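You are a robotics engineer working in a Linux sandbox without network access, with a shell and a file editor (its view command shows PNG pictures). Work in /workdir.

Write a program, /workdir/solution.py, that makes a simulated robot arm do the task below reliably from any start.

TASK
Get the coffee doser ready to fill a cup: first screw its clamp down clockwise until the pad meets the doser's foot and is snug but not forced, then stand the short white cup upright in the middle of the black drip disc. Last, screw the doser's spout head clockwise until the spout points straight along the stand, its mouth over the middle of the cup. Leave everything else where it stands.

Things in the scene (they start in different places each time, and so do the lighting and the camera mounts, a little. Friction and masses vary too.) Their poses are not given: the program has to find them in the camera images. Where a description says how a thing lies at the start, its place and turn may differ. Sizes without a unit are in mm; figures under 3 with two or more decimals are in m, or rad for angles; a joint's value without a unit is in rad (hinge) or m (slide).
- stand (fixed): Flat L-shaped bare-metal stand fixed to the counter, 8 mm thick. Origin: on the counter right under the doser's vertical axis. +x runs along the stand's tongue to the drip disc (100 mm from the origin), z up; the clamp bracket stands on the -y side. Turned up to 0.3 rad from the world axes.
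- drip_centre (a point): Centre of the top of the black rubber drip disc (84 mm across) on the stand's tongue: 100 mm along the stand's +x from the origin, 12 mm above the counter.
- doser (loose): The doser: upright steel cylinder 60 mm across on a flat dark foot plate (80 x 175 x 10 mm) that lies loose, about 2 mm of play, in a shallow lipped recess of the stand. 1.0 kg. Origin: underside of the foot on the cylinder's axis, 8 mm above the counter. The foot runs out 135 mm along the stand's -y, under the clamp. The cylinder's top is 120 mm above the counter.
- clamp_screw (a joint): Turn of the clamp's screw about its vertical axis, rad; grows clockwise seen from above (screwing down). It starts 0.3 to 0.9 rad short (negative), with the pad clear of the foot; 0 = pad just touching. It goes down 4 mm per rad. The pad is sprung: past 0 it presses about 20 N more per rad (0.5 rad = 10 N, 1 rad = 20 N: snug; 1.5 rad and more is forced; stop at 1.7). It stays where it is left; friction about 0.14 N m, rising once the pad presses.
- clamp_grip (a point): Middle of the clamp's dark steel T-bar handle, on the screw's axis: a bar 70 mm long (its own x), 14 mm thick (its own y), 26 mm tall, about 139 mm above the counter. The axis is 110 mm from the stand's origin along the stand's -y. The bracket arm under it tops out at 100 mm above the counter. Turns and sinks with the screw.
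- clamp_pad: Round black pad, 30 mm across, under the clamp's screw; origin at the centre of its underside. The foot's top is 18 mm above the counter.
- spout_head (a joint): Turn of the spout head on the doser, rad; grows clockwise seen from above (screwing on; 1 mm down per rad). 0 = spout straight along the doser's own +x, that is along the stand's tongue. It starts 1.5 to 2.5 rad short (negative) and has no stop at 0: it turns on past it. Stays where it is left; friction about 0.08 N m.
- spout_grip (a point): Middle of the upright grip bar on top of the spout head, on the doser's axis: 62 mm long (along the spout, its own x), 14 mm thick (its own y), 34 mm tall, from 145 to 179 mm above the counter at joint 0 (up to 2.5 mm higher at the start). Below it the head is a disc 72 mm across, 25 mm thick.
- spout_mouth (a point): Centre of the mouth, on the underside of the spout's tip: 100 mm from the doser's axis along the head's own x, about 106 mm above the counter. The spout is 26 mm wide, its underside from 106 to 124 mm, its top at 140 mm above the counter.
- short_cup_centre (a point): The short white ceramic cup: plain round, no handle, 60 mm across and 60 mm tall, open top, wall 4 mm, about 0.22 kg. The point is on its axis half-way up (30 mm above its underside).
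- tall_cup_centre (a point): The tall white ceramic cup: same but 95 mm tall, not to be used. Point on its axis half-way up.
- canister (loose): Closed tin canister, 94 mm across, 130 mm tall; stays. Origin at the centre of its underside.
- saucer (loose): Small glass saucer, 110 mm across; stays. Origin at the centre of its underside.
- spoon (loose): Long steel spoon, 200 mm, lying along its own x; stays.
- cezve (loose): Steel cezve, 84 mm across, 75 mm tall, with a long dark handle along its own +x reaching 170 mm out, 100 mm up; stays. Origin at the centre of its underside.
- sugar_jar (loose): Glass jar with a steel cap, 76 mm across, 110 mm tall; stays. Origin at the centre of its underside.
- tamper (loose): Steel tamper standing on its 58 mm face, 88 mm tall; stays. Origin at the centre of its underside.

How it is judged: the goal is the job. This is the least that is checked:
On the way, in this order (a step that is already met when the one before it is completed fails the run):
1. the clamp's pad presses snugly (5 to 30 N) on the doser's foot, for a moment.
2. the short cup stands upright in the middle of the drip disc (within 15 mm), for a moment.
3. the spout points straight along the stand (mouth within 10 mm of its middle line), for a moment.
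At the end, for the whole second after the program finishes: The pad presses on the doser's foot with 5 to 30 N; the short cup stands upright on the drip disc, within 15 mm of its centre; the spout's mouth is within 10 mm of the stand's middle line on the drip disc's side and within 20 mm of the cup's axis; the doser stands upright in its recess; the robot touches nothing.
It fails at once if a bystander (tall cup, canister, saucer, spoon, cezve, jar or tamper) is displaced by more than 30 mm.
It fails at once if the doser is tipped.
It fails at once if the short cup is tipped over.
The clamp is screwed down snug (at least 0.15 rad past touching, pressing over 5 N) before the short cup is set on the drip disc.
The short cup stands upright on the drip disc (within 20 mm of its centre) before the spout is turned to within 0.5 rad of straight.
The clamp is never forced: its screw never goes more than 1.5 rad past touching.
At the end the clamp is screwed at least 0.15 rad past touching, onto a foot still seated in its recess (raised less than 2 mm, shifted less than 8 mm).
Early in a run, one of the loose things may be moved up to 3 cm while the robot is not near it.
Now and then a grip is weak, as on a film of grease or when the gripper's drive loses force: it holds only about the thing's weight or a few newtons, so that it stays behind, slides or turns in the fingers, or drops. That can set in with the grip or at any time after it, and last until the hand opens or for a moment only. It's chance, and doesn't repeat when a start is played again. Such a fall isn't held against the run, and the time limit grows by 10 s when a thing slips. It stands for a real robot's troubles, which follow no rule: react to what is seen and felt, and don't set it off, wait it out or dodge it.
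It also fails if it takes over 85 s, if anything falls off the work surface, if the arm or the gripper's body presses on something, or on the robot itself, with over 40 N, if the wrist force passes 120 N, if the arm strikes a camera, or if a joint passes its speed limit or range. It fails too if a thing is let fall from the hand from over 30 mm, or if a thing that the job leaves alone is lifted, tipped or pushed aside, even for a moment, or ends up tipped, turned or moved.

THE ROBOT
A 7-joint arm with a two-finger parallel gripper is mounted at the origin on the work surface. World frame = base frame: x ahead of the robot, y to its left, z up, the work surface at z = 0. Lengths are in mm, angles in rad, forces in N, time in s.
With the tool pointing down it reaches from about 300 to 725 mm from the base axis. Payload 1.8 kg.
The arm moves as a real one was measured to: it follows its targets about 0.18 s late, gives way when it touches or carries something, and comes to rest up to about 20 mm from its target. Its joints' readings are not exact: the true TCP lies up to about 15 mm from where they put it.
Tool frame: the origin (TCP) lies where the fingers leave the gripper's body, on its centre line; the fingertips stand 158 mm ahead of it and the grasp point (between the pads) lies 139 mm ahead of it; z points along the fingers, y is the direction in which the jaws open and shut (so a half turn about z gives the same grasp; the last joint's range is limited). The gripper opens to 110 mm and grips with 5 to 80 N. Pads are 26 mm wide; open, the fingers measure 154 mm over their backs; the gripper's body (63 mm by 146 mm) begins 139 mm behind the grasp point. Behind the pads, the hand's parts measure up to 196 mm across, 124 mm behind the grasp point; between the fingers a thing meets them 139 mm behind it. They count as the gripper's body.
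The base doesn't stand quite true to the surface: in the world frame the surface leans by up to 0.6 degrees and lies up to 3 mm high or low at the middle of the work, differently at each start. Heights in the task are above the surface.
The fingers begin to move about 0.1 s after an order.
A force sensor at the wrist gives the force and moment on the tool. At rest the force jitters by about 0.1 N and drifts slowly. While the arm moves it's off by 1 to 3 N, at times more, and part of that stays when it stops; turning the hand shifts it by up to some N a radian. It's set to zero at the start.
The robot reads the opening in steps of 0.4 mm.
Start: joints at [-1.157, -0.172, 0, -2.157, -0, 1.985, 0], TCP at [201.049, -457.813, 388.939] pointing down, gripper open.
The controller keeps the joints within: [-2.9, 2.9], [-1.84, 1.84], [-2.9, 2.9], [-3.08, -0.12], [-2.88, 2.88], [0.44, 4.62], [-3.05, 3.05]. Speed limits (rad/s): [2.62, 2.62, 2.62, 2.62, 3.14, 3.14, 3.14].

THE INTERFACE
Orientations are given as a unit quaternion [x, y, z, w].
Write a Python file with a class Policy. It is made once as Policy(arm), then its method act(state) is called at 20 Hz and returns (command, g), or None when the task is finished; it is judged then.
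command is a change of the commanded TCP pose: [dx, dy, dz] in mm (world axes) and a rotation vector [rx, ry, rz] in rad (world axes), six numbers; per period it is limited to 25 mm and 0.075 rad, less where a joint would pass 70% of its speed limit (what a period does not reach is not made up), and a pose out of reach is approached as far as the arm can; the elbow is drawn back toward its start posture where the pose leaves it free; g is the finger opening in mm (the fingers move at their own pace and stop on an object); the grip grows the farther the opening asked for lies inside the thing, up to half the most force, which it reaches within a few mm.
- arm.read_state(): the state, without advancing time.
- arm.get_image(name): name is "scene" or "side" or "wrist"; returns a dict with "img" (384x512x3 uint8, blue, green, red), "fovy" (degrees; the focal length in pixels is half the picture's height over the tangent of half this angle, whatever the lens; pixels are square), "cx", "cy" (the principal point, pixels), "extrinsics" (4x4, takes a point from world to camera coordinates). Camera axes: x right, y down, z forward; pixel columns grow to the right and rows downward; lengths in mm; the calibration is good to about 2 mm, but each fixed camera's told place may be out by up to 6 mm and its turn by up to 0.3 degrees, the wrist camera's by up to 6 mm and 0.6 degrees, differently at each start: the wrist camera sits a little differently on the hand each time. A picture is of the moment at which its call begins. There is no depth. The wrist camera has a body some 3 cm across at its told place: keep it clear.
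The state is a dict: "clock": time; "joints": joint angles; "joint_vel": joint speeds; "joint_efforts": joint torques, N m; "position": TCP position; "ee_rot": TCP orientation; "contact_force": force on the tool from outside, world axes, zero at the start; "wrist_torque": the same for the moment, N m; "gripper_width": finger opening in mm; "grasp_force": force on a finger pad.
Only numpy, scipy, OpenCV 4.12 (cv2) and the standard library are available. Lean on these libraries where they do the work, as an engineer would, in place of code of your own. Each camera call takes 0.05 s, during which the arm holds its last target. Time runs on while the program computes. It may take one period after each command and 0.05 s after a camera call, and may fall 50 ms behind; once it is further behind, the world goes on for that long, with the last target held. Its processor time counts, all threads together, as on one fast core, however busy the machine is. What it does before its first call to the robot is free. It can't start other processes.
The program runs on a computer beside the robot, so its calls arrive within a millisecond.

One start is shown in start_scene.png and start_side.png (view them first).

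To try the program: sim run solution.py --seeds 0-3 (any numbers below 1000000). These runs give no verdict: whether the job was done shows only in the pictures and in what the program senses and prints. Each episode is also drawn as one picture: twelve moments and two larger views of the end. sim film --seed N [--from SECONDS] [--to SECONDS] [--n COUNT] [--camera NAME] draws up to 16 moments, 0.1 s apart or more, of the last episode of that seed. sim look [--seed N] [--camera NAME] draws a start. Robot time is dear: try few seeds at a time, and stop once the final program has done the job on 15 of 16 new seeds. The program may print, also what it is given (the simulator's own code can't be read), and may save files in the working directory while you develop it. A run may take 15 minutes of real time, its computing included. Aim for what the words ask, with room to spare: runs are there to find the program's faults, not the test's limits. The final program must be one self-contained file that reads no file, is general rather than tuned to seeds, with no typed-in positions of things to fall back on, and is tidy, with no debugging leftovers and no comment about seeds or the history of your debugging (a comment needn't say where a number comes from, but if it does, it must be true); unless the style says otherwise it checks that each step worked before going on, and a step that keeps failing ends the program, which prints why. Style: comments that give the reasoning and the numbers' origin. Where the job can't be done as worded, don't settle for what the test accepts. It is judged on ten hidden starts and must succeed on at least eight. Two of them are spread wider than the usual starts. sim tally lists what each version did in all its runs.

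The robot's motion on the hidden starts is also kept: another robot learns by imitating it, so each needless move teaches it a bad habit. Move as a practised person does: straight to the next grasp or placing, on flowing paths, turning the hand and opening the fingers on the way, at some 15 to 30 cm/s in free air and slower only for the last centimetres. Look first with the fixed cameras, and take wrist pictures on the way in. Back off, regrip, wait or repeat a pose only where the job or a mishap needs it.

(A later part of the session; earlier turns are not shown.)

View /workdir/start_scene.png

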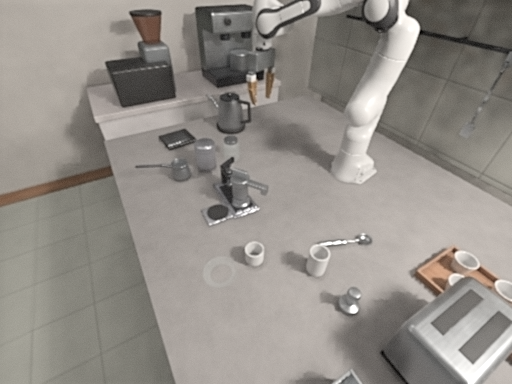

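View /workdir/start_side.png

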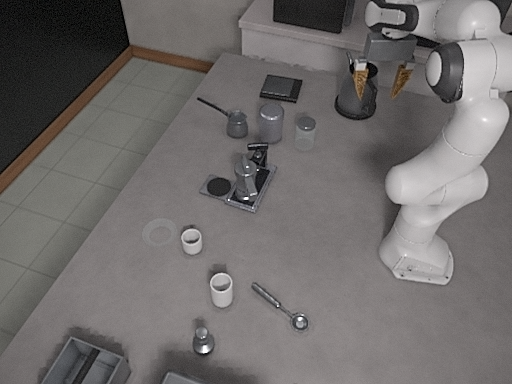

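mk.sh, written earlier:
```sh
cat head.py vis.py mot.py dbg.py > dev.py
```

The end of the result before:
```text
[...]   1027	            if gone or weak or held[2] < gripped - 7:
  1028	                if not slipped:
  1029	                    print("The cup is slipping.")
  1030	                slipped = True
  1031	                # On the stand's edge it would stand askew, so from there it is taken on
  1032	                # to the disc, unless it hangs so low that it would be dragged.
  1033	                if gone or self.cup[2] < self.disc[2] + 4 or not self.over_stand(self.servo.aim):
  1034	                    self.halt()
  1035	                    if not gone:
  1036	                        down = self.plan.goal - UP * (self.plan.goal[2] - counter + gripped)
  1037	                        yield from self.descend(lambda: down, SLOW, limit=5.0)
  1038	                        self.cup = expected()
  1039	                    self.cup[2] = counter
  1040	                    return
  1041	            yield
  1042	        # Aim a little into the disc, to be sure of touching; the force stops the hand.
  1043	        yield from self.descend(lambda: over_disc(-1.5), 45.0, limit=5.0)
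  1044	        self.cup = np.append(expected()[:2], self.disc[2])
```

```bash
cd /workdir && ls && cat head.py vis.py
```

```bash
cd /workdir && cat mot.py; cat mk.sh dbg.py
```

```text
X.npy
cal.py
coarse.py
d
dbg.py
dev.py
devi.py
dyn.py
ex.py
fitm.py
grab.py
head.py
idn.py
ih.py
inj.py
m.py
mk.sh
modes.py
mot.py
mot_t.py
ms.py
off.py
pics
pr.py
ren.py
res.py
show.py
solution.py
start_scene.png
start_side.png
summ.py
t1.py
t2.py
t3.py
u.py
vis.py
wp.py
"""Get the coffee doser ready: tighten its clamp, stand the short cup on the drip disc,
and turn the spout over the cup.

The fixed cameras give rough places. Wrist pictures taken on the way in give exact ones,
in the frame of the arm's own readings, so that the joints' errors cancel. The hand always
points down; a pose is (x, y, z, yaw) of the grasp point, yaw being the heading of the
tool's x axis, with the jaws across it. Lengths are in mm, angles in rad, times in s.
"""
import itertools

import cv2
import numpy as np
from scipy import ndimage, optimize
from scipy.spatial.transform import Rotation

cv2.setNumThreads(1)  # all threads count against the clock, so more gain nothing

# ---- Sizes (mm, rad), from the task unless marked "seen" (read off wrist pictures) ----
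DISC = np.array([100.0, 0.0, 12.0])     # centre of the drip disc's top, stand frame
DISC_R = 42.0
CLAMP = np.array([0.0, -110.0, 0.0])    # foot of the clamp screw's axis, stand frame
CUP_R, CUP_WALL, CUP_H, TALL_H = 30.0, 4.0, 60.0, 95.0
BAR_THICK = 14.0                        # T-bar and spout grip alike
TIP_AHEAD, GRASP_AHEAD = 158.0, 139.0   # fingertips and grasp point, from the TCP
TIP_BELOW = TIP_AHEAD - GRASP_AHEAD
PAD_HALF = 13.0

# The stand's state is one vector: origin, yaw, a small lean, and how far the T-bar and
# the spout stand anticlockwise of the stand's +x (that is, minus their joint values).
YAW, LEAN, BAR, SPOUT = 3, slice(4, 6), 6, 7
PITCH = {BAR: 4.0, SPOUT: 1.0}          # mm of rise per rad anticlockwise


def turn_z(angle):
    c, s = np.cos(angle), np.sin(angle)
    return np.array([[c, -s, 0.0], [s, c, 0.0], [0.0, 0.0, 1.0]])


def on_stand(stand, points):
    """Stand frame to world frame."""
    lean = cv2.Rodrigues(np.append(stand[LEAN], 0.0))[0]
    return points @ (lean @ turn_z(stand[YAW])).T + stand[:3]


# ======================================== Vision ========================================

def orange(img):
    """How orange each pixel is: high on the fingers, near 0 on all the grey things."""
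    blue, _, red = cv2.split(img.astype(np.float32))
    return (red - blue) / (red + blue + 20)


class View:
    """A picture with its camera. Brightness is kept as a logarithm, so that contrasts
    are ratios and do not depend on the lighting. `shift` corrects the camera's place."""

    def __init__(self, shot, shift=(0, 0, 0), wrist=False):
        img = shot["img"]
        grey = cv2.cvtColor(img, cv2.COLOR_BGR2GRAY).astype(np.float32)
        self.log = cv2.GaussianBlur(np.log(grey + 8), (0, 0), 0.6)
        f = img.shape[0] / 2 / np.tan(np.radians(shot["fovy"]) / 2)
        lens = np.array([[f, 0, shot["cx"]], [0, f, shot["cy"]], [0, 0, 1]])
        pose = np.linalg.inv(shot["extrinsics"])
        self.eye = pose[:3, 3] + shift
        self.matrix = lens @ pose[:3, :3].T
        self.blind = np.ones(grey.shape, np.uint8)
        self.blind[4:-4, 4:-4] = 0
        if wrist:
            # The fingers hide the picture from their tips down, the hand below row 290 (seen).
            fingers = orange(img[180:]) > np.median(orange(img[:180:6, ::6])) + 0.09
            fingers = cv2.morphologyEx(fingers.view(np.uint8), cv2.MORPH_OPEN, np.ones((3, 3), np.uint8))
            self.blind[180:] |= cv2.dilate(fingers, np.ones((9, 9), np.uint8))
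            self.blind[290:] = 1

    def project(self, points):
        q = (points - self.eye) @ self.matrix.T
        return q[..., :2] / q[..., 2:]

    def sample(self, uv):
        return ndimage.map_coordinates(self.log, [uv[..., 1], uv[..., 0]], order=1, mode="nearest")

    def sees(self, uv, blind=None):
        blind = self.blind if blind is None else blind
        u, v = np.moveaxis(np.rint(uv).astype(int), -1, 0)
        return blind[v.clip(0, blind.shape[0] - 1), u.clip(0, blind.shape[1] - 1)] == 0

    def across(self, points, normals):
        """Pixels of level edge points, and the unit direction across each edge there."""
        uv = self.project(points)
        along = self.project(points + normals @ turn_z(np.pi / 2).T) - uv
        along /= np.linalg.norm(along, axis=-1, keepdims=True)
        return uv, np.stack([-along[..., 1], along[..., 0]], -1)

    def agreement(self, points, normals, signs):
        """Per point, -1..1: is there an edge here? A sign of +1 asks for brighter outside,
        -1 for darker, 0 for either. It saturates, so one glint cannot outvote an outline."""
        uv, out = self.across(points, normals)
        step = self.sample(uv + 1.2 * out) - self.sample(uv - 1.2 * out)
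        return np.tanh(np.where(signs, signs * step, abs(step)) / 0.2) * self.sees(uv)

    def nearest_edges(self, points, normals, signs, reach):
        """For each point the best edge within `reach` pixels: pixel, direction, weight."""
        uv, out = self.across(points, normals)
        steps = np.arange(-reach - 1, reach + 1.1, 0.5)
        profile = self.sample(uv[:, None] + steps[:, None] * out[:, None])
        slope, steps = profile[:, 4:] - profile[:, :-4], steps[2:-2]
        slope = np.where(signs[:, None], signs[:, None] * slope, abs(slope))
        best = (slope * np.exp(-0.5 * (steps / reach) ** 2)).argmax(1).clip(1, len(steps) - 2)
        a, b, c = (slope[np.arange(len(uv)), best + k] for k in (-1, 0, 1))
        fine = (0.25 * (c - a) / np.maximum(2 * b - a - c, 1e-3)).clip(-0.5, 0.5)
        return uv + (steps[best] + fine)[:, None] * out, out, np.clip(b / 0.25 - 0.15, 0, 1)


class Grid:
    """A level patch of the world, for searching round things in rectified pictures."""

    def __init__(self, centre, half, cell):
        self.cell = cell
        ticks = np.arange(-half, half + cell / 2, cell)
        self.xy = np.dstack(np.meshgrid(centre[0] + ticks, centre[1] + ticks))

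    def picture(self, view, z):
        corner = np.append(self.xy[0, 0], z) - view.eye
        warp = view.matrix @ np.column_stack([[self.cell, 0, 0], [0, self.cell, 0], corner])
        return cv2.warpPerspective(view.log, warp, self.xy.shape[:2], borderMode=cv2.BORDER_REPLICATE,
                                   flags=cv2.INTER_LINEAR | cv2.WARP_INVERSE_MAP)

    def ring(self, picture, inner, outer):
        """Mean of the picture over a ring round every cell."""
        n = int(outer / self.cell) + 1
        r = np.hypot(*np.mgrid[-n:n + 1, -n:n + 1]) * self.cell
        k = np.clip((r - inner) / self.cell + 0.5, 0, 1) * np.clip((outer - r) / self.cell + 0.5, 0, 1)
        return cv2.filter2D(picture, -1, (k / k.sum()).astype(np.float32))

    def disc_score(self, view, z):
        """An evenly dark circle of the drip disc's size with brighter metal round it."""
        p = self.picture(view, z)
        inside = self.ring(p, -9, DISC_R - 4)
        spread = np.sqrt(np.maximum(self.ring(p * p, -9, DISC_R - 4) - inside ** 2, 0))
        return self.ring(p, DISC_R + 2, DISC_R + 8) - inside - 0.5 * spread

    def rim_score(self, view, z):
        """A thin bright circle of a cup's size. Local contrast is saturated first, so a
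        complete faint rim beats a few bright glints."""
        p = self.picture(view, z)
        p = np.tanh((p - cv2.GaussianBlur(p, (0, 0), 5 / self.cell)) / 0.08)
        mid = CUP_R - CUP_WALL / 2
        return (self.ring(p, mid - 2, mid + 2)
                - 0.5 * (self.ring(p, mid - 8, mid - 4) + self.ring(p, mid + 4, mid + 8)))

    def distance(self, point):
        return np.linalg.norm(self.xy - point[:2], axis=-1)

    def peak(self, score, allowed=True):
        score = np.where(allowed, score, -np.inf)
        at = np.unravel_index(score.argmax(), score.shape)
        return self.xy[at].copy(), score[at]


def circle(radius, x=0.0, y=0.0, n=40):
    """Points and outward normals of a level circle."""
    a = np.linspace(0, 2 * np.pi, n, endpoint=False)
    normals = np.column_stack([np.cos(a), np.sin(a), 0 * a])
    return radius * normals + [x, y, 0], normals


def box(x0, x1, y0, y1):
    """Points about 5 mm apart and outward normals of a level rectangle."""
    corners = np.array([[x0, y0, 0], [x1, y0, 0], [x1, y1, 0], [x0, y1, 0]], float)
    points, normals = [], []
    for a, b in zip(corners, np.roll(corners, -1, 0)):
        length = np.linalg.norm(b - a)
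        points.append(np.linspace(a, b, int(length / 5) + 2)[1:-1])
        normals.append(np.tile(turn_z(-np.pi / 2) @ (b - a) / length, (len(points[-1]), 1)))
    return np.vstack(points), np.vstack(normals)


class Part:
    """An upright prism of the stand. `sign` as in View.agreement; None for a part that
    only hides others. A part with a `joint` turns about the vertical through `axis`."""

    def __init__(self, outline, bottom, top, sign=None, joint=None, axis=(0, 0, 0)):
        self.points, self.normals = outline
        self.bottom, self.top, self.sign = bottom, top, sign
        self.joint, self.axis = joint, np.array(axis, float)

    def solid(self, stand):
        """Bottom and top outline in the stand's frame."""
        angle = stand[self.joint] if self.joint else 0.0
        points = self.points @ turn_z(angle).T + self.axis + [0, 0, PITCH.get(self.joint, 0) * angle]
        return points + [0, 0, self.bottom], points + [0, 0, self.top]


SPOUT_GRIP = Part(box(-31, 31, -7, 7), 145, 179, joint=SPOUT)
T_BAR = Part(box(-35, 35, -7, 7), 126, 152, joint=BAR, axis=CLAMP)
SPOUT_ARM = Part(box(30, 113, -13, 13), 124, 140, joint=SPOUT)
PARTS = [  # from the top down, so that each may hide those after it
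    SPOUT_GRIP,
    T_BAR,
    Part(circle(35.5), 120, 145, 0, SPOUT),             # head, less its rounded edge
    SPOUT_ARM,
    Part(box(-17, 17, -168, -88), 80, 100),             # bracket arm (seen)
    Part(box(-17, 17, -168, -146), 8, 100),             # bracket post (seen)
    Part(circle(33), 18, 120),                          # cylinder with its collar (seen)
    Part(box(-41.3, 41.3, -136.3, 41.3), 14, 14, 1),    # foot and the dark gap round it (seen)
    Part(circle(DISC_R, *DISC[:2], n=60), 8, 12, 1),    # drip disc
    Part(box(-55, 55, -170, 55), 0, 8, 0),              # plate (seen)
    Part(box(50, 155, -45, 45), 0, 8, 0),               # tongue (seen)
]


def hide(blind, view, points):
    hull = cv2.convexHull(view.project(points).clip(-2000, 2000).astype(np.int32))
    cv2.fillConvexPoly(blind, hull, 1)
    cv2.polylines(blind, [hull], True, 1, 5)


def stand_edges(stand, view, cup=None):
    """The stand's edges that `view` can see: points in the stand's frame, normals in the
    world's, and signs. `cup` is the foot of a cup that may be in the way."""
    blind = view.blind.copy()
    if cup is not None:
        hide(blind, view, np.vstack([circle(CUP_R + 2)[0] + cup + [0, 0, z] for z in (0, CUP_H)]))
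    edges = []
    for part in PARTS:
        bottom, top = part.solid(stand)
        solid = on_stand(stand, np.vstack([bottom, top]))
        if part.sign is not None:
            normals = part.normals @ turn_z(stand[YAW] + (stand[part.joint] if part.joint else 0)).T
            # Steel shows its top edge all round. A dark part shows only its silhouette,
            # which on the camera's side is its bottom edge.
            facing = ((view.eye - solid[:len(top)]) * normals).sum(1, keepdims=True) > 0
            points = np.where(facing & (part.sign != 0), bottom, top)
            keep = view.sees(view.project(on_stand(stand, points)), blind)
            edges.append((points[keep], normals[keep], np.full(keep.sum(), part.sign)))
        hide(blind, view, solid)
    return [np.concatenate(column) for column in zip(*edges)]


def fit_edges(view, points_at, normals, signs, state, prior, slack, reach):
    """Pull a model onto the picture's edges; `slack` is how far each entry of the state
    may be expected to stray from `prior`. Returns the state and the share of edge points
    that ended within a pixel and a half of an edge. The steps are small, so the model is
    linearised once and the robust solver works on that."""
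    target, out, weight = view.nearest_edges(points_at(state), normals, signs, reach)
    if reach > 4:
        weight = weight * (signs != 0)  # edges of unknown sign mislead over a long reach

    def miss(step):
        return ((view.project(points_at(state + step * slack)) - target) * out).sum(1)

    start = miss(np.zeros(len(state)))
    slope = np.column_stack([(miss(0.05 * e) - start) / 0.05 for e in np.eye(len(state))])
    # Neighbouring edge points err together, so each counts as good to 2 pixels only.
    a, b = slope * weight[:, None] / 2, start * weight / 2
    step, soft = np.zeros(len(state)), 0.15 * reach
    for _ in range(6):
        w = 1 / (1 + ((a @ step + b) / soft) ** 2)
        step = np.linalg.solve(a.T @ (a * w[:, None]) + np.eye(len(state)),
                               (prior - state) / slack - a.T @ (b * w))
    return state + step * slack, np.mean((abs(start + slope @ step) < 1.5) & (weight > 0.1))


def lever_angle(view, stand, joint, low, high):
    """The angle of the T-bar or the spout within [low, high]; None if too little shows.
    Their edges are rounded, so where a line appears depends on the light, but every such
    line runs along the part. A strip is laid over the part's top: at the right angle the
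    steps across it add up along its length instead of cancelling."""
    strips = {BAR: [(T_BAR, -31, 31, 12)],
              SPOUT: [(SPOUT_GRIP, -27, 27, 11), (SPOUT_ARM, 42, 106, 16)]}[joint]

    def sharpness(angles):
        total = shown = 0
        for part, x0, x1, half in strips:
            flat = np.dstack(np.meshgrid(np.arange(x0, x1 + 1, 3.0), np.arange(-half, half + 0.1, 0.8)))
            points = np.einsum("aij,yxj->ayxi", [turn_z(a)[:, :2] for a in angles], flat)
            points[..., 2] = part.top - 1 + PITCH[joint] * angles[:, None, None]
            uv = view.project(on_stand(stand, points + part.axis))
            light, clear = view.sample(uv), view.sees(uv)
            clear = clear[:, 2:] & clear[:, :-2]
            steps = np.tanh((light[:, 2:] - light[:, :-2]) / 0.25) * clear
            total += (steps.sum(2) ** 2).sum(1)
            shown += clear.mean((1, 2)) / len(strips)
        return total, shown

    angles = np.arange(low, high + 0.01, 0.04)
    coarse = sharpness(angles)[0]
    angles = angles[coarse.argmax()] + np.linspace(-0.04, 0.04, 11)
    fine, shown = sharpness(angles)
    best = ndimage.gaussian_filter1d(fine, 1).argmax()
    DBG[joint]=(fine[best],np.median(coarse),shown[best])
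    return angles[best] if fine[best] > 500 else None


def fit_stand(view, stand, known, cup=None):
    """Refine the stand's pose on a wrist picture; None if the picture does not bear it out.
    Once it is `known`, only the joints' errors move it, by a few mm from pose to pose, and
    a part view is enough."""
    pose, angles = stand[:6], stand[6:]
    prior = np.append(pose[:4], [0, 0])  # base, joints and mount each lean well under a degree
    slack = np.array([4, 4, 1.5, 0.008, 0.006, 0.006] if known else [15, 15, 10, 0.08, 0.012, 0.012])
    for reach in (6, 3, 2) if known else (9, 5, 3, 2):
        points, normals, signs = stand_edges(np.append(pose, angles), view, cup)
        if len(points) < (50 if known else 150):
            return None
        pose, share = fit_edges(view, lambda p: on_stand(p, points), normals, signs,
                                pose, prior, slack, reach)
    DBG.update(share=share, n=len(points))
    return np.append(pose, angles) if share > 0.55 else None


RIM, RIM_NORMALS = np.hstack([circle(CUP_R), circle(CUP_R - CUP_WALL)])
RIM_SIGNS = np.repeat([-1, 1], len(RIM) // 2)  # the rim is brighter than both its sides


def fit_cup(view, around, radius, height, other):
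    """The foot of a cup within `radius` of `around`, from its rim in a wrist picture; None
    if there is no rim at about that height (its apparent size gives the height). `other`
    is the foot of the other cup, which must not be taken for it."""
    grid = Grid(around, radius + CUP_R + 12, 1.5)
    allowed = (grid.distance(around) <= radius) & (grid.distance(other) > 50)
    xy, _ = grid.peak(grid.rim_score(view, around[2] + height), allowed)
    cup = prior = np.append(xy, around[2])
    for reach in (4, 3, 2):
        keep = view.sees(view.project(RIM + cup + [0, 0, height]))
        if keep.mean() < 0.4:
            return None
        rim = RIM[keep] + [0, 0, height]
        cup, share = fit_edges(view, lambda foot: rim + foot, RIM_NORMALS[keep], RIM_SIGNS[keep],
                               cup, prior, np.array([10, 10, 6]), reach)
    DBG.update(share=share, n=keep.sum())
    return cup if share > 0.6 and abs(cup[2] - around[2]) < 15 else None


def cup_in_hand(view, cup, forward):
    """The foot of the gripped cup, expected at `cup`. Between the pads it can only slide
    down or along `forward`. The hand shades the rim, so edges of either sign count, and
    the cup counts as having slid down only if that explains the picture clearly better."""
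    ring, normals = circle(1.0)
    front = normals @ forward > 0.5  # the camera sees the foot on this side only
    points = np.vstack([RIM + [0, 0, CUP_H], CUP_R * ring[front]])
    normals = np.vstack([RIM_NORMALS, normals[front]])
    ahead, drop = (a.ravel() for a in np.meshgrid(np.arange(-12, 12.1), np.arange(-8, 39, 2.0)))
    feet = cup + np.outer(ahead, forward) - np.outer(drop, [0, 0, 1])
    score = view.agreement(feet[:, None] + points, normals, 0).sum(1)
    still, slid = (np.where(group, score, 0).argmax() for group in (drop <= 4, drop >= 12))
    DBG['ih']=np.array([score[still],ahead[still],drop[still],score[slid],ahead[slid],drop[slid],score[slid]/score[still]])
    return feet[slid] if score[slid] > 1.12 * score[still] else cup + ahead[still] * forward


def find_stand(views):
    """The stand's rough state from the two fixed cameras; None if there is no drip disc."""
    grid = Grid((500, 0), 400, 4.0)  # all that the arm can reach in front of it
    scores = [grid.disc_score(view, DISC[2]) for view in views]
    # The cameras may disagree by some 15 mm, hence the dilation.
    rough, score = grid.peak(scores[0] + cv2.dilate(scores[1], np.ones((9, 9), np.uint8)))
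    if score < 0.5:
        return None
    grid = Grid(rough, 80, 1.5)
    seen = [grid.peak(grid.disc_score(view, DISC[2]), grid.distance(rough) < 25)[0] for view in views]
    disc = np.append(np.mean(seen, 0), DISC[2])
    for view, xy in zip(views, seen):
        view.eye[:2] += disc[:2] - xy  # make the two agree on the disc

    def support(stand):
        total = 0
        for view in views:
            points, normals, signs = stand_edges(stand, view)
            total += view.agreement(on_stand(stand, points), normals, signs).sum()
        return total

    # T-bar and spout start in the middle of their ranges until the wrist camera sees them.
    trials = [np.r_[disc - turn_z(yaw) @ DISC, yaw, 0, 0, 0.6, 2.0] for yaw in np.linspace(-0.6, 0.6, 21)]
    return max(trials, key=support)


def find_cups(views):
    """Feet of the short and the tall cup from the two fixed cameras, or None. Rims are
    found in each picture and triangulated. The cameras' errors shift both heights alike,
    so the lower rim is the short cup's."""
    grid, level = Grid((500, 150), 441, 3.0), (CUP_H + TALL_H) / 2
    rays = [[], []]
    for view, found in zip(views, rays):
        scores, free = grid.rim_score(view, level), True
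        for _ in range(4):
            xy, score = grid.peak(scores, free)
            free = free & (grid.distance(xy) > 25)
            found.append((score, (np.append(xy, level) - view.eye) / (level - view.eye[2])))
    DBG['r']=np.array([[r[0] for r in f] for f in rays])
    rims = []
    for (score_a, ray_a), (score_b, ray_b) in itertools.product(*rays):
        # A ray is at ground + z * ray at height z.
        ground_a, ground_b = (v.eye - v.eye[2] * r for v, r in zip(views, (ray_a, ray_b)))
        apart, closing = ground_a - ground_b, ray_b - ray_a
        z = apart @ closing / (closing @ closing)
        if abs(z - level) < 45 and np.linalg.norm(apart - z * closing) < 22:
            rims.append((min(score_a, score_b), z, (ground_a + ground_b) / 2, (ray_a + ray_b) / 2))
    rims = sorted(rims, key=lambda rim: rim[0])[-2:]
    DBG['z']=np.array([r[:2] for r in rims]).ravel()
    if len(rims) < 2 or rims[0][0] < 0.35:
        return None
    rims.sort(key=lambda rim: rim[1])
    return [(ground + h * ray) * [1, 1, 0] for (_, _, ground, ray), h in zip(rims, (CUP_H, TALL_H))]


def find_clutter(views, centre, known):
    """Places within some 200 mm of `centre` where something else stands, not counting
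    those within 70 mm of the `known` points. A thing of some height shows detail in both
    views at every level tried; the bare counter and soft shadows do not."""
    grid = Grid(centre, 210, 3.0)
    busy = np.inf
    for view, z in itertools.product(views, (20, 45, 70)):
        p = grid.picture(view, z)
        detail = abs(cv2.GaussianBlur(p, (0, 0), 0.8) - cv2.GaussianBlur(p, (0, 0), 3))
        busy = np.minimum(busy, grid.ring(np.tanh(detail / 0.12), -9, 20))
    busy = cv2.GaussianBlur(busy, (0, 0), 4)
    peaks = grid.xy[(busy > 0.26) & (busy == ndimage.maximum_filter(busy, 13))]
    return [xy for xy in peaks if min(np.linalg.norm(xy - p[:2]) for p in known) > 70]


def mount_error(shot, state):
    """Where the wrist camera really sits on the hand, less where it is told to (tool
    frame). The fingertips are at known places, so the camera is shifted until they appear
    where they do; whatever is near the fingers is then measured true to them."""
    view, tint = View(shot), cv2.GaussianBlur(orange(shot["img"]), (0, 0), 0.7)
    hand = Rotation.from_quat(state["ee_rot"]).as_matrix()
    half = state["gripper_width"] / 2
    points, seen = [], []
    for side in (-1, 1):
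        corner = hand @ [PAD_HALF - 1, side * (half + 0.9), TIP_AHEAD] + state["position"]
        u, v = np.rint(view.project(corner)).astype(int)
        patch = cv2.resize(tint[v - 20:v + 40, u - 24:u + 24], None, fx=4, fy=4)
        if side > 0:
            patch = patch[:, ::-1]  # now the finger comes in from the left either way
        ground = np.median(patch[:, -12:])
        face = np.median(patch[170:200, 30:50])
        finger = patch > (ground + min(face, ground + 0.25)) / 2
        finger = cv2.morphologyEx(finger.view(np.uint8), cv2.MORPH_OPEN, np.ones((3, 3), np.uint8))
        rows = np.flatnonzero(finger.any(1))
        if len(rows) < 100:
            return np.zeros(3)
        # The tip is a short edge running down from the finger's topmost corner.
        edge = rows[16:88]
        ends = finger.shape[1] - finger[edge, ::-1].argmax(1)
        column = np.polyval(np.polyfit(edge, ends, 1), rows[0]) / 4
        points.append(corner)
        seen.append([u - 0.5 - side * (column - 24), v - 20.5 + rows[0] / 4])
    fit = optimize.least_squares(
        lambda shift: (view.project(np.array(points) - hand @ shift) - seen).ravel(), np.zeros(3))
    return fit.x if abs(fit.x).max() < 10 else np.zeros(3)  # it is out by 6 mm and 0.6 degrees at most
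DBG={}
```

```text

# ======================================== Motion ========================================

PERIOD = 0.05
SPEED, CLIMB, SLOW = 290.0, 250.0, 100.0  # peak mm/s: across, up or down, and near things
SPIN = 1.35                             # peak rad/s; the interface allows 1.5
LAG = 0.26                              # the arm's 0.18 s, plus what friction and our period add
UP = np.array([0.0, 0.0, 1.0, 0.0])


def ease(u):
    u = np.clip(u, 0, 1)
    return u * u * (3 - 2 * u)


def stroke_shape(done, delta, bow):
    """A stroke is straight, or with a `bow` a quadratic Bezier curve."""
    return done * delta + 2 * done * (1 - done) * bow


def stroke_time(delta, speed=SPEED):
    """An eased stroke peaks at 1.5 times its mean rate. Strokes quicker than some 0.85 s
    set the soft arm swinging, so those are held to 0.4 m/s^2."""
    length = np.linalg.norm(delta[:3])
    gentle = np.clip(np.sqrt(6 * length / 400), 0.25, 0.85)
    return max(1.5 * length / speed, 1.5 * abs(delta[3]) / SPIN, gentle)


class Plan:
    """The intended pose over time, as a sum of eased strokes. Overlapping strokes round
    the corners of a path, and a correction is just one more stroke, so nothing jumps."""

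    def __init__(self, pose):
        self.origin, self.goal = pose.copy(), pose.copy()
        self.strokes, self.end = [], 0.0

    def add(self, start, delta, duration, bow=0.0):
        self.strokes.append((start, duration, delta, bow))
        self.goal = self.goal + delta
        self.end = max(self.end, start + duration)

    def at(self, t):
        t = np.asarray(t)[..., None]
        return self.origin + sum(stroke_shape(ease((t - start) / duration), delta, bow)
                                 for start, duration, delta, bow in self.strokes)


class Servo:
    """Makes the arm follow a plan. Friction and weight leave it up to 20 mm and some
    degrees off, so it is compared with where the plan was one lag ago, and a PID adds to
    the orders. Six-vectors here are a position and a rotation vector."""

    GAINS = 0.7, 4.0, 0.08  # P, I (1/s), D (s); tuned on a model fitted to logged moves
    MOST = np.array([35, 35, 35, 0.08, 0.08, 0.25])  # no winding up against an obstacle

    def __init__(self, state):
        self.sense(state)
        self.aim = self.pose.copy()
        self.history = [(self.now, self.aim)]
        self.error, self.rate, self.extra = np.zeros((3, 6))
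        self.free = np.ones(6)  # 0 where a contact holds the hand and feedback must rest
        self.sent = self.tcp()

    def sense(self, state):
        self.now = state["clock"]
        self.hand = Rotation.from_quat(state["ee_rot"]).as_matrix()
        point = state["position"] + GRASP_AHEAD * self.hand[:, 2]
        yaw = np.arctan2(self.hand[1, 0], self.hand[0, 0])
        # With the hand down, yaw is the arm's bearing less the last joint: that unwraps it.
        about = np.arctan2(point[1], point[0]) - state["joints"][6]
        self.pose = np.append(point, about + (yaw - about + np.pi) % (2 * np.pi) - np.pi)

    def tcp(self):
        """The TCP pose to order for the present aim."""
        rotation = Rotation.from_rotvec(self.extra[3:]) * Rotation.from_euler("ZX", [self.aim[3], np.pi])
        return self.aim[:3] + self.extra[:3] - rotation.apply([0, 0, GRASP_AHEAD]), rotation

    def command(self, wanted):
        times, aims = zip(*self.history)
        dt = np.clip(self.now - times[-1], PERIOD, 3 * PERIOD)
        miss = [np.interp(self.now - LAG, times, column) for column in np.transpose(aims)] - self.pose
        error = np.r_[miss[:3], -self.hand[1, 2], self.hand[0, 2], miss[3]]
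        rate = (error - self.error) / dt
        # In increments, so that resting the feedback causes no jump.
        change = np.dot(self.GAINS, [error - self.error, error * dt, rate - self.rate])
        self.extra = np.clip(self.extra + change * self.free, -self.MOST, self.MOST)
        self.error, self.rate = error, rate

        # After a picture the plan is two periods ahead: catch up within the step limits.
        step = wanted - self.aim
        self.aim = self.aim + step / max(1, np.linalg.norm(step[:3]) / 22, abs(step[3]) / 0.072)
        self.history = self.history[-8:] + [(self.now, self.aim)]

        position, rotation = self.tcp()
        move, turn = position - self.sent[0], (rotation * self.sent[1].inv()).as_rotvec()
        move /= max(1, np.linalg.norm(move) / 24.9)
        turn /= max(1, np.linalg.norm(turn) / 0.0749)
        self.sent = self.sent[0] + move, Rotation.from_rotvec(turn) * self.sent[1]
        return np.append(move, turn)


def finger_gaps(poses, opening, things):
    """Distance from the fingers to each thing, for each pose. A thing is an upright
    cylinder (x, y, radius, bottom, top)."""
    x, y, z, yaw = (poses[..., i, None] for i in range(4))
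    dx, dy = things[:, 0] - x, things[:, 1] - y
    along, across = abs(dx * np.cos(yaw) + dy * np.sin(yaw)), abs(dy * np.cos(yaw) - dx * np.sin(yaw))
    above_tips = things[:, 4] - (z - TIP_BELOW)
    # A finger is 22 mm thick at the pad and 43 mm at its root, where the hand is 63 mm wide.
    thick = np.clip(0.38 * above_tips, 22, 43)
    half = np.where(above_tips > 110, 32, PAD_HALF)
    level = np.hypot(np.maximum(along - half, 0),
                     np.maximum(abs(across - opening / 2 - thick / 2) - thick / 2, 0)) - things[:, 2]
    return np.where(above_tips > 0, level, np.hypot(np.maximum(level, 0), above_tips))


def plan_reach(plan, now, goal, openings, things, ceiling):
    """Add to `plan` a way to `goal`: up as far as needed, across, and down. Of the heights
    and overlaps tried, take the quickest that keeps 18 mm from every thing, or as much
    as the two ends themselves leave, at each of the `openings` the fingers have on the way.
    At the height `ceiling` all things are cleared."""
    def gaps(poses):
        return np.hstack([finger_gaps(poses, opening, things) for opening in openings])

    start = plan.goal
    room = np.minimum(18, gaps(np.array([start, goal])).min(0) - 1.5)
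    across = (goal - start) * (1 - UP)
    across_time = stroke_time(across)
    options = []
    for top in np.unique(np.maximum(np.linspace(min(start[2], goal[2]), ceiling, 3), max(start[2], goal[2]))):
        rise, fall = UP * (top - start[2]), UP * (goal[2] - top)
        rise_time, fall_time = stroke_time(rise, CLIMB), stroke_time(fall, CLIMB)
        for wait, late in itertools.product((0, 0.25, 0.4, 0.55, 0.7, 1), (0.1, 0.3, 0.45, 0.6, 1)):
            leave = wait * rise_time
            end = leave + across_time + late * fall_time
            options.append((end, [(0, rise, rise_time), (leave, across, across_time),
                                  (max(end - fall_time, 0), fall, fall_time)]))
    best = (-np.inf, None)
    for end, strokes in sorted(options, key=lambda option: option[0]):
        trial = Plan(start)
        for stroke in strokes:
            trial.add(*stroke)
        spare = (gaps(trial.at(np.linspace(0, trial.end, 50))) - room).min()
        if spare > best[0]:
            best = (spare, strokes)
        if spare >= 0:
            break
    for begin, delta, duration in best[1]:
        plan.add(now + begin, delta, duration)


def plan_carry(cup, disc, yaws, stand_yaw, things, yaw_before, yaw_after):
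    """Choose the grasp's yaw from `yaws`, the yaw at the disc, and the bow of a low path
    between them: short, with little turning, and with room for the fingers and the cup."""
    line = (disc - cup)[:2]
    side = np.array([-line[1], line[0]]) / max(np.linalg.norm(line), 60)
    bows = np.array([np.r_[out * side + ahead * line, 0, 0]
                     for out in (0, 50, -50, 110, -110, 180, -180, 270, -270)
                     for ahead in ((0, -0.4, 0.4) if out else (0,))])
    # Over the disc the jaws must lie about across the tongue, away from the doser.
    pairs = np.array([(yaw, stand_yaw + np.clip(yaw - stand_yaw, -most, most))
                      for yaw in yaws for most in (0.1, 0.5)])
    starts = np.column_stack([np.tile(cup + [0, 0, CUP_GRASP], (len(pairs), 1)), pairs[:, 0]])
    ends = np.column_stack([np.tile(disc + [0, 0, CUP_GRASP], (len(pairs), 1)), pairs[:, 1]])
    done = np.linspace(0, 1, 14)[:, None]
    paths = (starts[:, None, None] + UP * (CARRY_LIFT - DISC[2])
             + stroke_shape(done, (ends - starts)[:, None, None], bows[:, None]))

    def crowding(gap):
        return (np.maximum(28 - gap, 0) / 12) ** 2

    low = things[things[:, 3] < cup[2] + CARRY_LIFT + CUP_H]  # the cup passes under the spout
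    flat = paths[0, :, :, :2]
    cup_gap = (np.linalg.norm(flat[..., None, :] - low[:, :2], axis=-1) - low[:, 2]).min(-1) - CUP_R
    on_way = crowding(np.minimum(finger_gaps(paths, 2 * CUP_R, things).min(-1), cup_gap))
    at_ends = sum(crowding(finger_gaps(p, CUP_OPENING, things).min(-1)) for p in (starts, ends))
    length = np.linalg.norm(np.diff(flat, axis=1), axis=-1).sum(1)
    turning = (0.3 * abs(pairs[:, 0] - yaw_before) + 0.5 * abs(pairs[:, 1] - pairs[:, 0])
               + 0.3 * abs(yaw_after - pairs[:, 1]))
    stretch = np.maximum(np.linalg.norm(flat, axis=-1).max(1) - 725, 0) / 20  # the arm's reach
    cost = (at_ends + turning)[:, None] + length / 200 + stretch + on_way.max(-1) + on_way.mean(-1)
    i, j = np.unravel_index(cost.argmin(), cost.shape)
    DBG['carry']=(pairs[i],bows[j],finger_gaps(starts[i], CUP_OPENING, things).min(),finger_gaps(paths[i,j], 60, things).min(),cup_gap[j].min())
    return pairs[i, 0], pairs[i, 1], bows[j], length[j]


# ========================================= Task =========================================

SNUG = 0.85           # rad past touching: 17 N, within the 10 to 20 N that the task calls snug
BAR_OPENING, CUP_OPENING = 44.0, 86.0   # 15 and 13 mm to spare on either side
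CUP_GRASP = 39.0      # pads above the cup's centre of mass, fingertips 20 mm off the counter
CARRY_LIFT = 33.0     # over the stand's lips, under the spout, and only a short way to drop
CARRY_SPEED = 220.0   # peak mm/s; the hand must be able to stop if the cup slips
HOVER = 20.0          # height of the fingertips over a thing when the slow stretch begins
TRIES = 4
LEVER = {BAR: T_BAR, SPOUT: SPOUT_GRIP}
NAME = {BAR: "clamp", SPOUT: "spout"}
# How far the fingertips reach down a bar. The T-bar has a hub, thicker than itself, from
# some 16 mm below its top (felt with the fingers); the spout's bar is 34 mm tall.
DEPTH = {BAR: 11.5, SPOUT: 23.0}
START_RANGE = {BAR: (0.0, 1.25), SPOUT: (1.1, 2.9)}  # the task's ranges, with room round them


class Failure(Exception):
    """A step that cannot be completed."""


class Policy:
    """The job is written as generators; each `yield` is one control period."""

    def __init__(self, arm):
        self.arm = arm
        self.job = self.run()
        self.servo = self.plan = self.state = None
        self.now, self.width, self.force = 0.0, 0.0, np.zeros(3)
        self.opening = 110.0
        self.let_go_top = -np.inf        # top of the thing last let go of
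        self.mount = np.zeros(3)
        self.stand = self.cup = self.tall = None
        self.clutter = []
        self.seen = set()                # what the wrist camera has measured so far
        self.fixed_disc = None           # the drip disc as the fixed cameras place it

    def act(self, state):
        if self.servo is None:
            self.servo = Servo(state)
            self.plan = Plan(self.servo.pose)
        self.sense(state)
        try:
            next(self.job)
        except StopIteration:
            return None
        except Failure as why:
            print("Stopping:", why)
            return None
        self.sense(self.arm.read_state())  # pictures and thinking take time
        return self.servo.command(self.plan.at(self.now)), self.opening

    def run(self):
        self.survey()
        # 0.25 rad either way still presses with 12 to 22 N; 0.05 rad is 5 mm at the mouth.
        yield from self.turn_lever(BAR, -SNUG, tolerance=0.25)
        yield from self.move_cup()
        yield from self.turn_lever(SPOUT, 0.0, tolerance=0.05)
        self.steer(self.plan.goal + UP * (DEPTH[SPOUT] + 30))
        yield from self.until(self.plan.end + LAG)
        print("Done: clamp snug, cup on the drip disc, spout over the cup.")

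    # ---- Senses ----

    def sense(self, state):
        self.state, self.now = state, state["clock"]
        self.width, self.force = state["gripper_width"], state["contact_force"]
        self.servo.sense(state)

    def wrist_view(self):
        self.sense(self.arm.read_state())
        return View(self.arm.get_image("wrist"), self.servo.hand @ self.mount, wrist=True)

    def fixed_views(self):
        return [View(self.arm.get_image(name)) for name in ("scene", "side")]

    def survey(self):
        self.mount = mount_error(self.arm.get_image("wrist"), self.state)
        for _ in range(TRIES):
            self.stand = find_stand(self.fixed_views())
            if self.stand is not None:
                self.fixed_disc = self.disc
                self.sense(self.arm.read_state())
                return
        raise Failure("the fixed cameras do not show the drip disc")

    def survey_cups(self):
        """Find the cups and their neighbours only now, as things may be moved early on.
        The drip disc, seen by all cameras, carries them into the arm's frame."""
        for _ in range(TRIES):
            views = self.fixed_views()
            cups = find_cups(views)
            yield
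            if cups is not None:
                shift = self.disc - self.fixed_disc
                self.cup, self.tall = (cup + shift for cup in cups)
                places = [np.append(xy, 0) + shift for xy in find_clutter(views, cups[0], cups)]
                self.clutter = [place[:2] for place in places if not self.over_stand(place)]
                return
        raise Failure("the fixed cameras do not show both cups")

    def see_stand(self, view):
        guess, known = self.stand.copy(), "stand" in self.seen
        if not known:  # the fixed cameras and the joints may be 30 mm apart: find the disc first
            grid = Grid(self.disc, 95, 2.0)
            xy, _ = grid.peak(grid.disc_score(view, self.disc[2]), grid.distance(self.disc) < 45)
            guess[:2] += xy - self.disc[:2]
        fitted = fit_stand(view, guess, known, self.cup)
        if fitted is not None:
            self.stand = fitted
            self.seen.add("stand")
        return fitted is not None

    def see_lever(self, view, joint, low, high):
        angle = lever_angle(view, self.stand, joint, low, high)
        if angle is not None:
            self.stand[joint] = angle
            self.seen.add(joint)
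        return angle is not None

    def see_cup(self, view, radius, drops=(0,)):
        """Look for the short cup near its last place, at each depth in `drops` below it."""
        for drop in drops:
            cup = fit_cup(view, self.cup - [0, 0, drop], radius, CUP_H, self.tall)
< truncated lines 311-350 >
...lf, goal, speed=SPEED):
        """Bend the running plan so that it ends at `goal`."""
        delta = goal - self.plan.goal
        self.plan.add(self.now, delta, stroke_time(delta, speed))

    def halt(self):
        """Drop the plan. Stopping half-way between the hand and its aim brakes it."""
        self.plan = Plan((self.servo.aim + self.servo.pose) / 2)

    def set_fingers(self, opening):
        """Order an opening; wait until the fingers are there or have stopped on a thing."""
        self.opening, began, before = opening, self.now, np.inf
        while self.now < began + 1.0 and abs(self.width - opening) > 6:
            if self.now > began + 0.17 and abs(self.width - before) < 1:  # they start 0.1 s late
                break
            before = self.width
            yield

    def approach(self, grasp, depth, opening, look, what):
        """Bring the open fingers round a thing. `grasp()` is the pose wanted, as now known,
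        and `depth` how far the tips then are below the thing's top. `look()` takes a wrist
        picture, updates that knowledge and says whether it could."""
        above = UP * (depth + HOVER)
        for _ in range(TRIES):
            self.plan = Plan(self.servo.aim)
            ceiling = self.stand[2] + SPOUT_GRIP.top + 25 + TIP_BELOW
            plan_reach(self.plan, self.now, grasp() + above, (self.opening, opening), self.things(), ceiling)
            arrival, sure = self.plan.end, False
            next_look = max(arrival - 1.0, self.now + 0.4)
            while True:
                if self.servo.pose[2] - TIP_BELOW > self.let_go_top:
                    self.opening = opening
                near = np.linalg.norm((self.plan.goal - self.servo.pose)[:2]) < 140
                if self.now >= next_look and (near or self.now > arrival):
                    next_look = self.now + 0.4
                    if look():
                        sure = True
                        self.steer(grasp() + above)
                # Flow on into the slow stretch if the hand will be lined up by then.
                to_go = self.plan.goal - self.plan.at(self.now + 0.2)
                lined_up = (np.linalg.norm(to_go[:2]) < 4 and abs(to_go[3]) < 0.1
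                            and np.linalg.norm(self.servo.error[:2]) < 8)
                if sure and lined_up and self.now > arrival - 0.42:
                    break
                if self.now > arrival + 3:
                    raise Failure(f"the {what} is out of reach" if sure else f"cannot see the {what}")
                yield
            self.opening = opening
            # Turning and braking shift the force reading by up to some 5 N.
            if not (yield from self.descend(grasp, SLOW, limit=9.0, look=look)):
                return
            print(f"A finger met something on the way to the {what}; going in again.")
        raise Failure(f"the fingers cannot get round the {what}")

    def descend(self, goal, speed, limit, look=None):
        """The slow last stretch to `goal()`, with one more `look` from close by. It ends
        early, and returns True, if the hand is pushed up by over `limit` newtons."""
        self.steer(goal(), speed)
        last_look, before = self.now + 0.3, self.force[2]
        while self.now < self.plan.end + LAG + 0.4:
            if self.force[2] - before > limit:
                self.plan = Plan(np.r_[self.plan.goal[:2], self.servo.pose[2], self.plan.goal[3]])
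                return True
            if look and self.now >= last_look:
                last_look = np.inf
                if look():
                    self.steer(goal())
            miss = self.servo.pose - self.plan.goal
            if self.now > self.plan.end and miss[2] < 3.5 and np.linalg.norm(miss[:2]) < 4:
                break
            yield
        return False

    # ---- The clamp and the spout ----

    def lever_pose(self, joint, angle, flip):
        """The hand on the lever's axis, jaws across its bar, for the lever at `angle`."""
        height = LEVER[joint].top + PITCH[joint] * angle - DEPTH[joint] + TIP_BELOW
        return np.append(on_stand(self.stand, LEVER[joint].axis + [0, 0, height]),
                         self.stand[YAW] + angle + flip)

    def turn_lever(self, joint, target, tolerance):
        """Grip the T-bar or the spout's bar and turn it clockwise to `target`."""
        # Of the two grasps half a turn apart, the first has the camera over the spout. The
        # other is for when the last joint (bearing less yaw, at most 3.05) would run out.
        x, y = self.lever_pose(joint, 0, 0)[:2]
        last_joint = np.arctan2(y, x) - self.stand[YAW] - np.array([self.stand[joint], target])
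        spare = {flip: 3.05 - abs(last_joint - flip).max() for flip in (0.0, -np.pi)}
        flip = 0.0 if spare[0.0] > 0.2 else max(spare, key=spare.get)

        def grasp():
            return self.lever_pose(joint, self.stand[joint], flip)

        def look():
            view = self.wrist_view()
            if not self.see_stand(view):
                return False
            if joint == BAR:  # the cup's path has to allow for the spout
                self.see_lever(view, SPOUT, *START_RANGE[SPOUT])
            self.see_lever(view, joint, *START_RANGE[joint])
            return joint in self.seen

        yield from self.approach(grasp, DEPTH[joint], BAR_OPENING, look, NAME[joint])
        for _ in range(TRIES):
            # The lever's axis now guides the hand: correcting its place would only push on it.
            self.servo.free[:5] = 0
            yield from self.grip_and_turn(joint, target, flip)
            self.opening = BAR_OPENING
            yield
            if joint == BAR:  # while the fingers open
                yield from self.survey_cups()
            yield from self.set_fingers(BAR_OPENING)
            self.servo.free[:] = 1
            self.let_go_top = self.servo.pose[2] - TIP_BELOW + DEPTH[joint]
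            # The result is judged by eye; if the lever does not show, by how far the hand turned.
            view = self.wrist_view()
            self.see_stand(view)
            self.see_lever(view, joint, self.stand[joint] - 0.25, self.stand[joint] + 0.6)
            if abs(self.stand[joint] - target) < tolerance:
                return
            print(f"The {NAME[joint]} is {self.stand[joint] - target:.2f} rad short; gripping it again.")
            self.steer(grasp())
            yield from self.until(self.plan.end + LAG)
        raise Failure(f"the {NAME[joint]} will not turn to its place")

    def grip_and_turn(self, joint, target, flip):
        yield from self.set_fingers(0.0)
        if not BAR_THICK - 5 < self.width < BAR_THICK + 10:  # the pads give by some 2 mm
            return
        # Squeezed flat, the bar lies along the pads, so the hand's yaw is the bar's. If the
        # grip goes weak, the bar stays behind and prises the fingers apart.
        flat = self.width
        end_yaw = self.stand[YAW] + target + flip
        turn = end_yaw - self.plan.goal[3]
        self.steer(self.plan.goal + [0, 0, PITCH[joint] * turn, turn])  # sinking with the thread
        while self.now < self.plan.end + LAG + 1.0:
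            if self.width > flat + 4:
                self.halt()
                break
            if self.now > self.plan.end and abs(self.servo.pose[3] - end_yaw) < (0.02 if joint == SPOUT else 0.08):
                break
            yield
        behind = max(self.width - flat - 2, 0) / (2 * PAD_HALF)
        self.stand[joint] = self.servo.pose[3] - self.stand[YAW] - flip + behind

    # ---- The cup ----

    def carry_plan(self, yaws):
        return plan_carry(self.cup, self.disc, yaws, self.stand[YAW], self.things(with_cup=False),
                          self.servo.pose[3], self.stand[YAW] + self.stand[SPOUT])

    def move_cup(self):
        def grasp():
            return np.append(self.cup + [0, 0, CUP_GRASP], yaw)

        def look():
            view = self.wrist_view()
            tall = fit_cup(view, self.tall, 35, TALL_H, self.cup)
            if tall is not None:
                self.tall = tall
            return self.see_cup(view, 45 if self.now < self.plan.end + LAG else 100)

        in_fingers = False
        for _ in range(TRIES):
            if in_fingers:
                yaw = self.plan.goal[3]
                yield from self.descend(grasp, SLOW, limit=9.0)
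            else:
                yaw = self.carry_plan(self.stand[YAW] + np.linspace(-1.6, 1.6, 17))[0]
                yield
                yield from self.approach(grasp, CUP_H - CUP_GRASP + TIP_BELOW, CUP_OPENING, look, "short cup")
            yield from self.carry()
            self.servo.free[:] = 0
            yield from self.set_fingers(CUP_OPENING)
            self.servo.free[:] = 1
            self.let_go_top = self.cup[2] + CUP_H

            view = self.wrist_view()
            if not self.see_cup(view, 45, drops=(0, 12, -12)):
                # The hand may hide or shade the rim: look again from above it.
                self.steer(self.plan.goal + UP * 70)
                yield from self.until(self.plan.end + LAG)
                view = self.wrist_view()
                if not self.see_cup(view, 110, drops=(0, 12, -12)):
                    raise Failure("the short cup is not standing where it was let go")
            self.see_stand(view)
            off = np.linalg.norm((self.cup - self.disc)[:2])
            if off < 9:  # 15 mm are allowed, and the pictures are good to some 3 mm
                return
            print(f"The cup stands {off:.0f} mm from the middle of the disc; gripping it again.")
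            in_fingers = np.linalg.norm(self.cup[:2] - self.servo.pose[:2]) < 12
        raise Failure("the short cup will not stay in the fingers")

    def carry(self):
        """Grip the cup and set it down on the disc, or on the way there if it slips."""
        self.servo.free[:2] = 0
        closing = self.set_fingers(2 * CUP_R - 15)
        yield next(closing, None)
        _, end_yaw, bow, length = self.carry_plan([self.plan.goal[3]])
        yield from closing
        self.servo.free[:] = 1
        if abs(self.width - 2 * CUP_R) > 7:
            return

        def in_hand():
            return (self.cup - self.servo.pose[:3]) @ turn_z(self.servo.pose[3])

        def expected():
            return self.servo.pose[:3] + turn_z(self.servo.pose[3]) @ held

        def over_disc(height):
            return np.append(self.disc + [0, 0, height] - turn_z(end_yaw) @ held, end_yaw)

        held = in_hand() * [1, 0, 1]  # the jaws have centred it between them
        gripped, counter, high = held[2], self.cup[2], CARRY_LIFT - DISC[2]
        across = over_disc(high) - self.plan.goal
        lift_time = stroke_time(UP * across[2])
        self.plan.add(self.now, UP * across[2], lift_time)
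        self.plan.add(self.now + lift_time / 2, across * (1 - UP),
                      stroke_time(np.array([length, 0, 0, across[3]]), CARRY_SPEED), bow)
        arrival, next_look, slipped = self.plan.end, self.now + lift_time, False
        # Watch the cup until it is over the disc, where a drop would do no harm.
        while self.now < arrival - 0.2 or (self.now < arrival + 1
                                           and np.linalg.norm((self.plan.goal - self.servo.pose)[:2]) > 30):
            # A failing drive is felt at once; a greasy grip shows only in the pictures.
            gone, weak = self.width < 2 * CUP_R - 9, self.state["grasp_force"] < 10
            self.cup = expected()
            if self.now >= next_look or weak:
                view, next_look = self.wrist_view(), self.now + 0.25
                self.cup = cup_in_hand(view, expected(), turn_z(self.servo.pose[3])[:, 0])
                held = in_hand()
                if 50 < np.linalg.norm((self.cup - self.disc)[:2]) < 180:
                    self.see_stand(view)
                self.steer(over_disc(high))
            if gone or weak or held[2] < gripped - 7:
                if not slipped:
                    print("The cup is slipping.")
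                slipped = True
                # On the stand's edge it would stand askew, so from there it is taken on
                # to the disc, unless it hangs so low that it would be dragged.
                if gone or self.cup[2] < self.disc[2] + 4 or not self.over_stand(self.servo.aim):
                    self.halt()
                    if not gone:
                        down = self.plan.goal - UP * (self.plan.goal[2] - counter + gripped)
                        yield from self.descend(lambda: down, SLOW, limit=5.0)
                        self.cup = expected()
                    self.cup[2] = counter
                    return
            yield
        # Aim a little into the disc, to be sure of touching; the force stops the hand.
        yield from self.descend(lambda: over_disc(-1.5), 45.0, limit=5.0)
        self.cup = np.append(expected()[:2], self.disc[2])
cat head.py vis.py mot.py dbg.py > dev.py

import pickle, time as _t, builtins
np.set_printoptions(precision=2,suppress=True,linewidth=200)
_Base=Policy
class _Arm:
    def __init__(s,a): s.a=a; s.pics=[]
    def read_state(s): return s.a.read_state()
    def get_image(s,n):
        st=s.a.read_state(); r=s.a.get_image(n); s.pics.append((n,st,r)); return r
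class Policy(_Base):
    def __init__(s,arm):
        super().__init__(_Arm(arm)); s.log=[]; s.ev=[]
    def P(s,*a): s.ev.append('%.2f '%s.now+' '.join(str(np.round(x,3)) if isinstance(x,(float,np.floating)) else str(x) for x in a))
    def see_stand(s,v):
        r=super().see_stand(v); s.P('stand',r,s.stand[:3],s.stand[3:6]*57.3,DBG.get('share'),DBG.get('n'),'hand',s.servo.pose); return r
    def see_lever(s,v,j,a,b):
        o=s.stand[j]; r=super().see_lever(v,j,a,b); s.P('  lever',NAME[j],r,o,'->',s.stand[j],np.array(DBG[j])); return r
    def see_cup(s,v,*a,**k):
        r=super().see_cup(v,*a,**k); s.P('cup',r,s.cup,DBG.get('share'),DBG.get('n'),'inhand',(s.cup-s.servo.pose[:3])@turn_z(s.servo.pose[3]),'offdisc',s.cup-s.disc); return r
    def carry_plan(s,y):
        r=super().carry_plan(y); s.P('carry',DBG['carry'],s.cup,s.tall,s.clutter); return r
    def hook(s,r): return r
    def act(s,st):
        t=_t.process_time()
        try: r=super().act(st)
        except Exception:
            import traceback; traceback.print_exc(); print(traceback.format_exc()); r=None
        if r is None:
            for n in ('scene','side','wrist'): s.arm.get_image(n)
            key="%d"%(abs([p for p in s.arm.pics if p[0]=='scene'][0][2]['extrinsics'][0,3])*1e4)
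            pickle.dump(dict(log=s.log,pics=s.arm.pics,ev=s.ev,mount=s.mount,stand=s.stand),open('d/t%s.pkl'%key,'wb')); print('KEY',key,'t=%.1f'%s.now)
        else:
            r=s.hook(r)
            s.log.append(dict(st=s.state,pose=s.servo.pose.copy(),aim=s.servo.aim.copy(),err=s.servo.error.copy(),bias=s.servo.extra.copy(),g=r[1],cpu=_t.process_time()-t))
        return r
```

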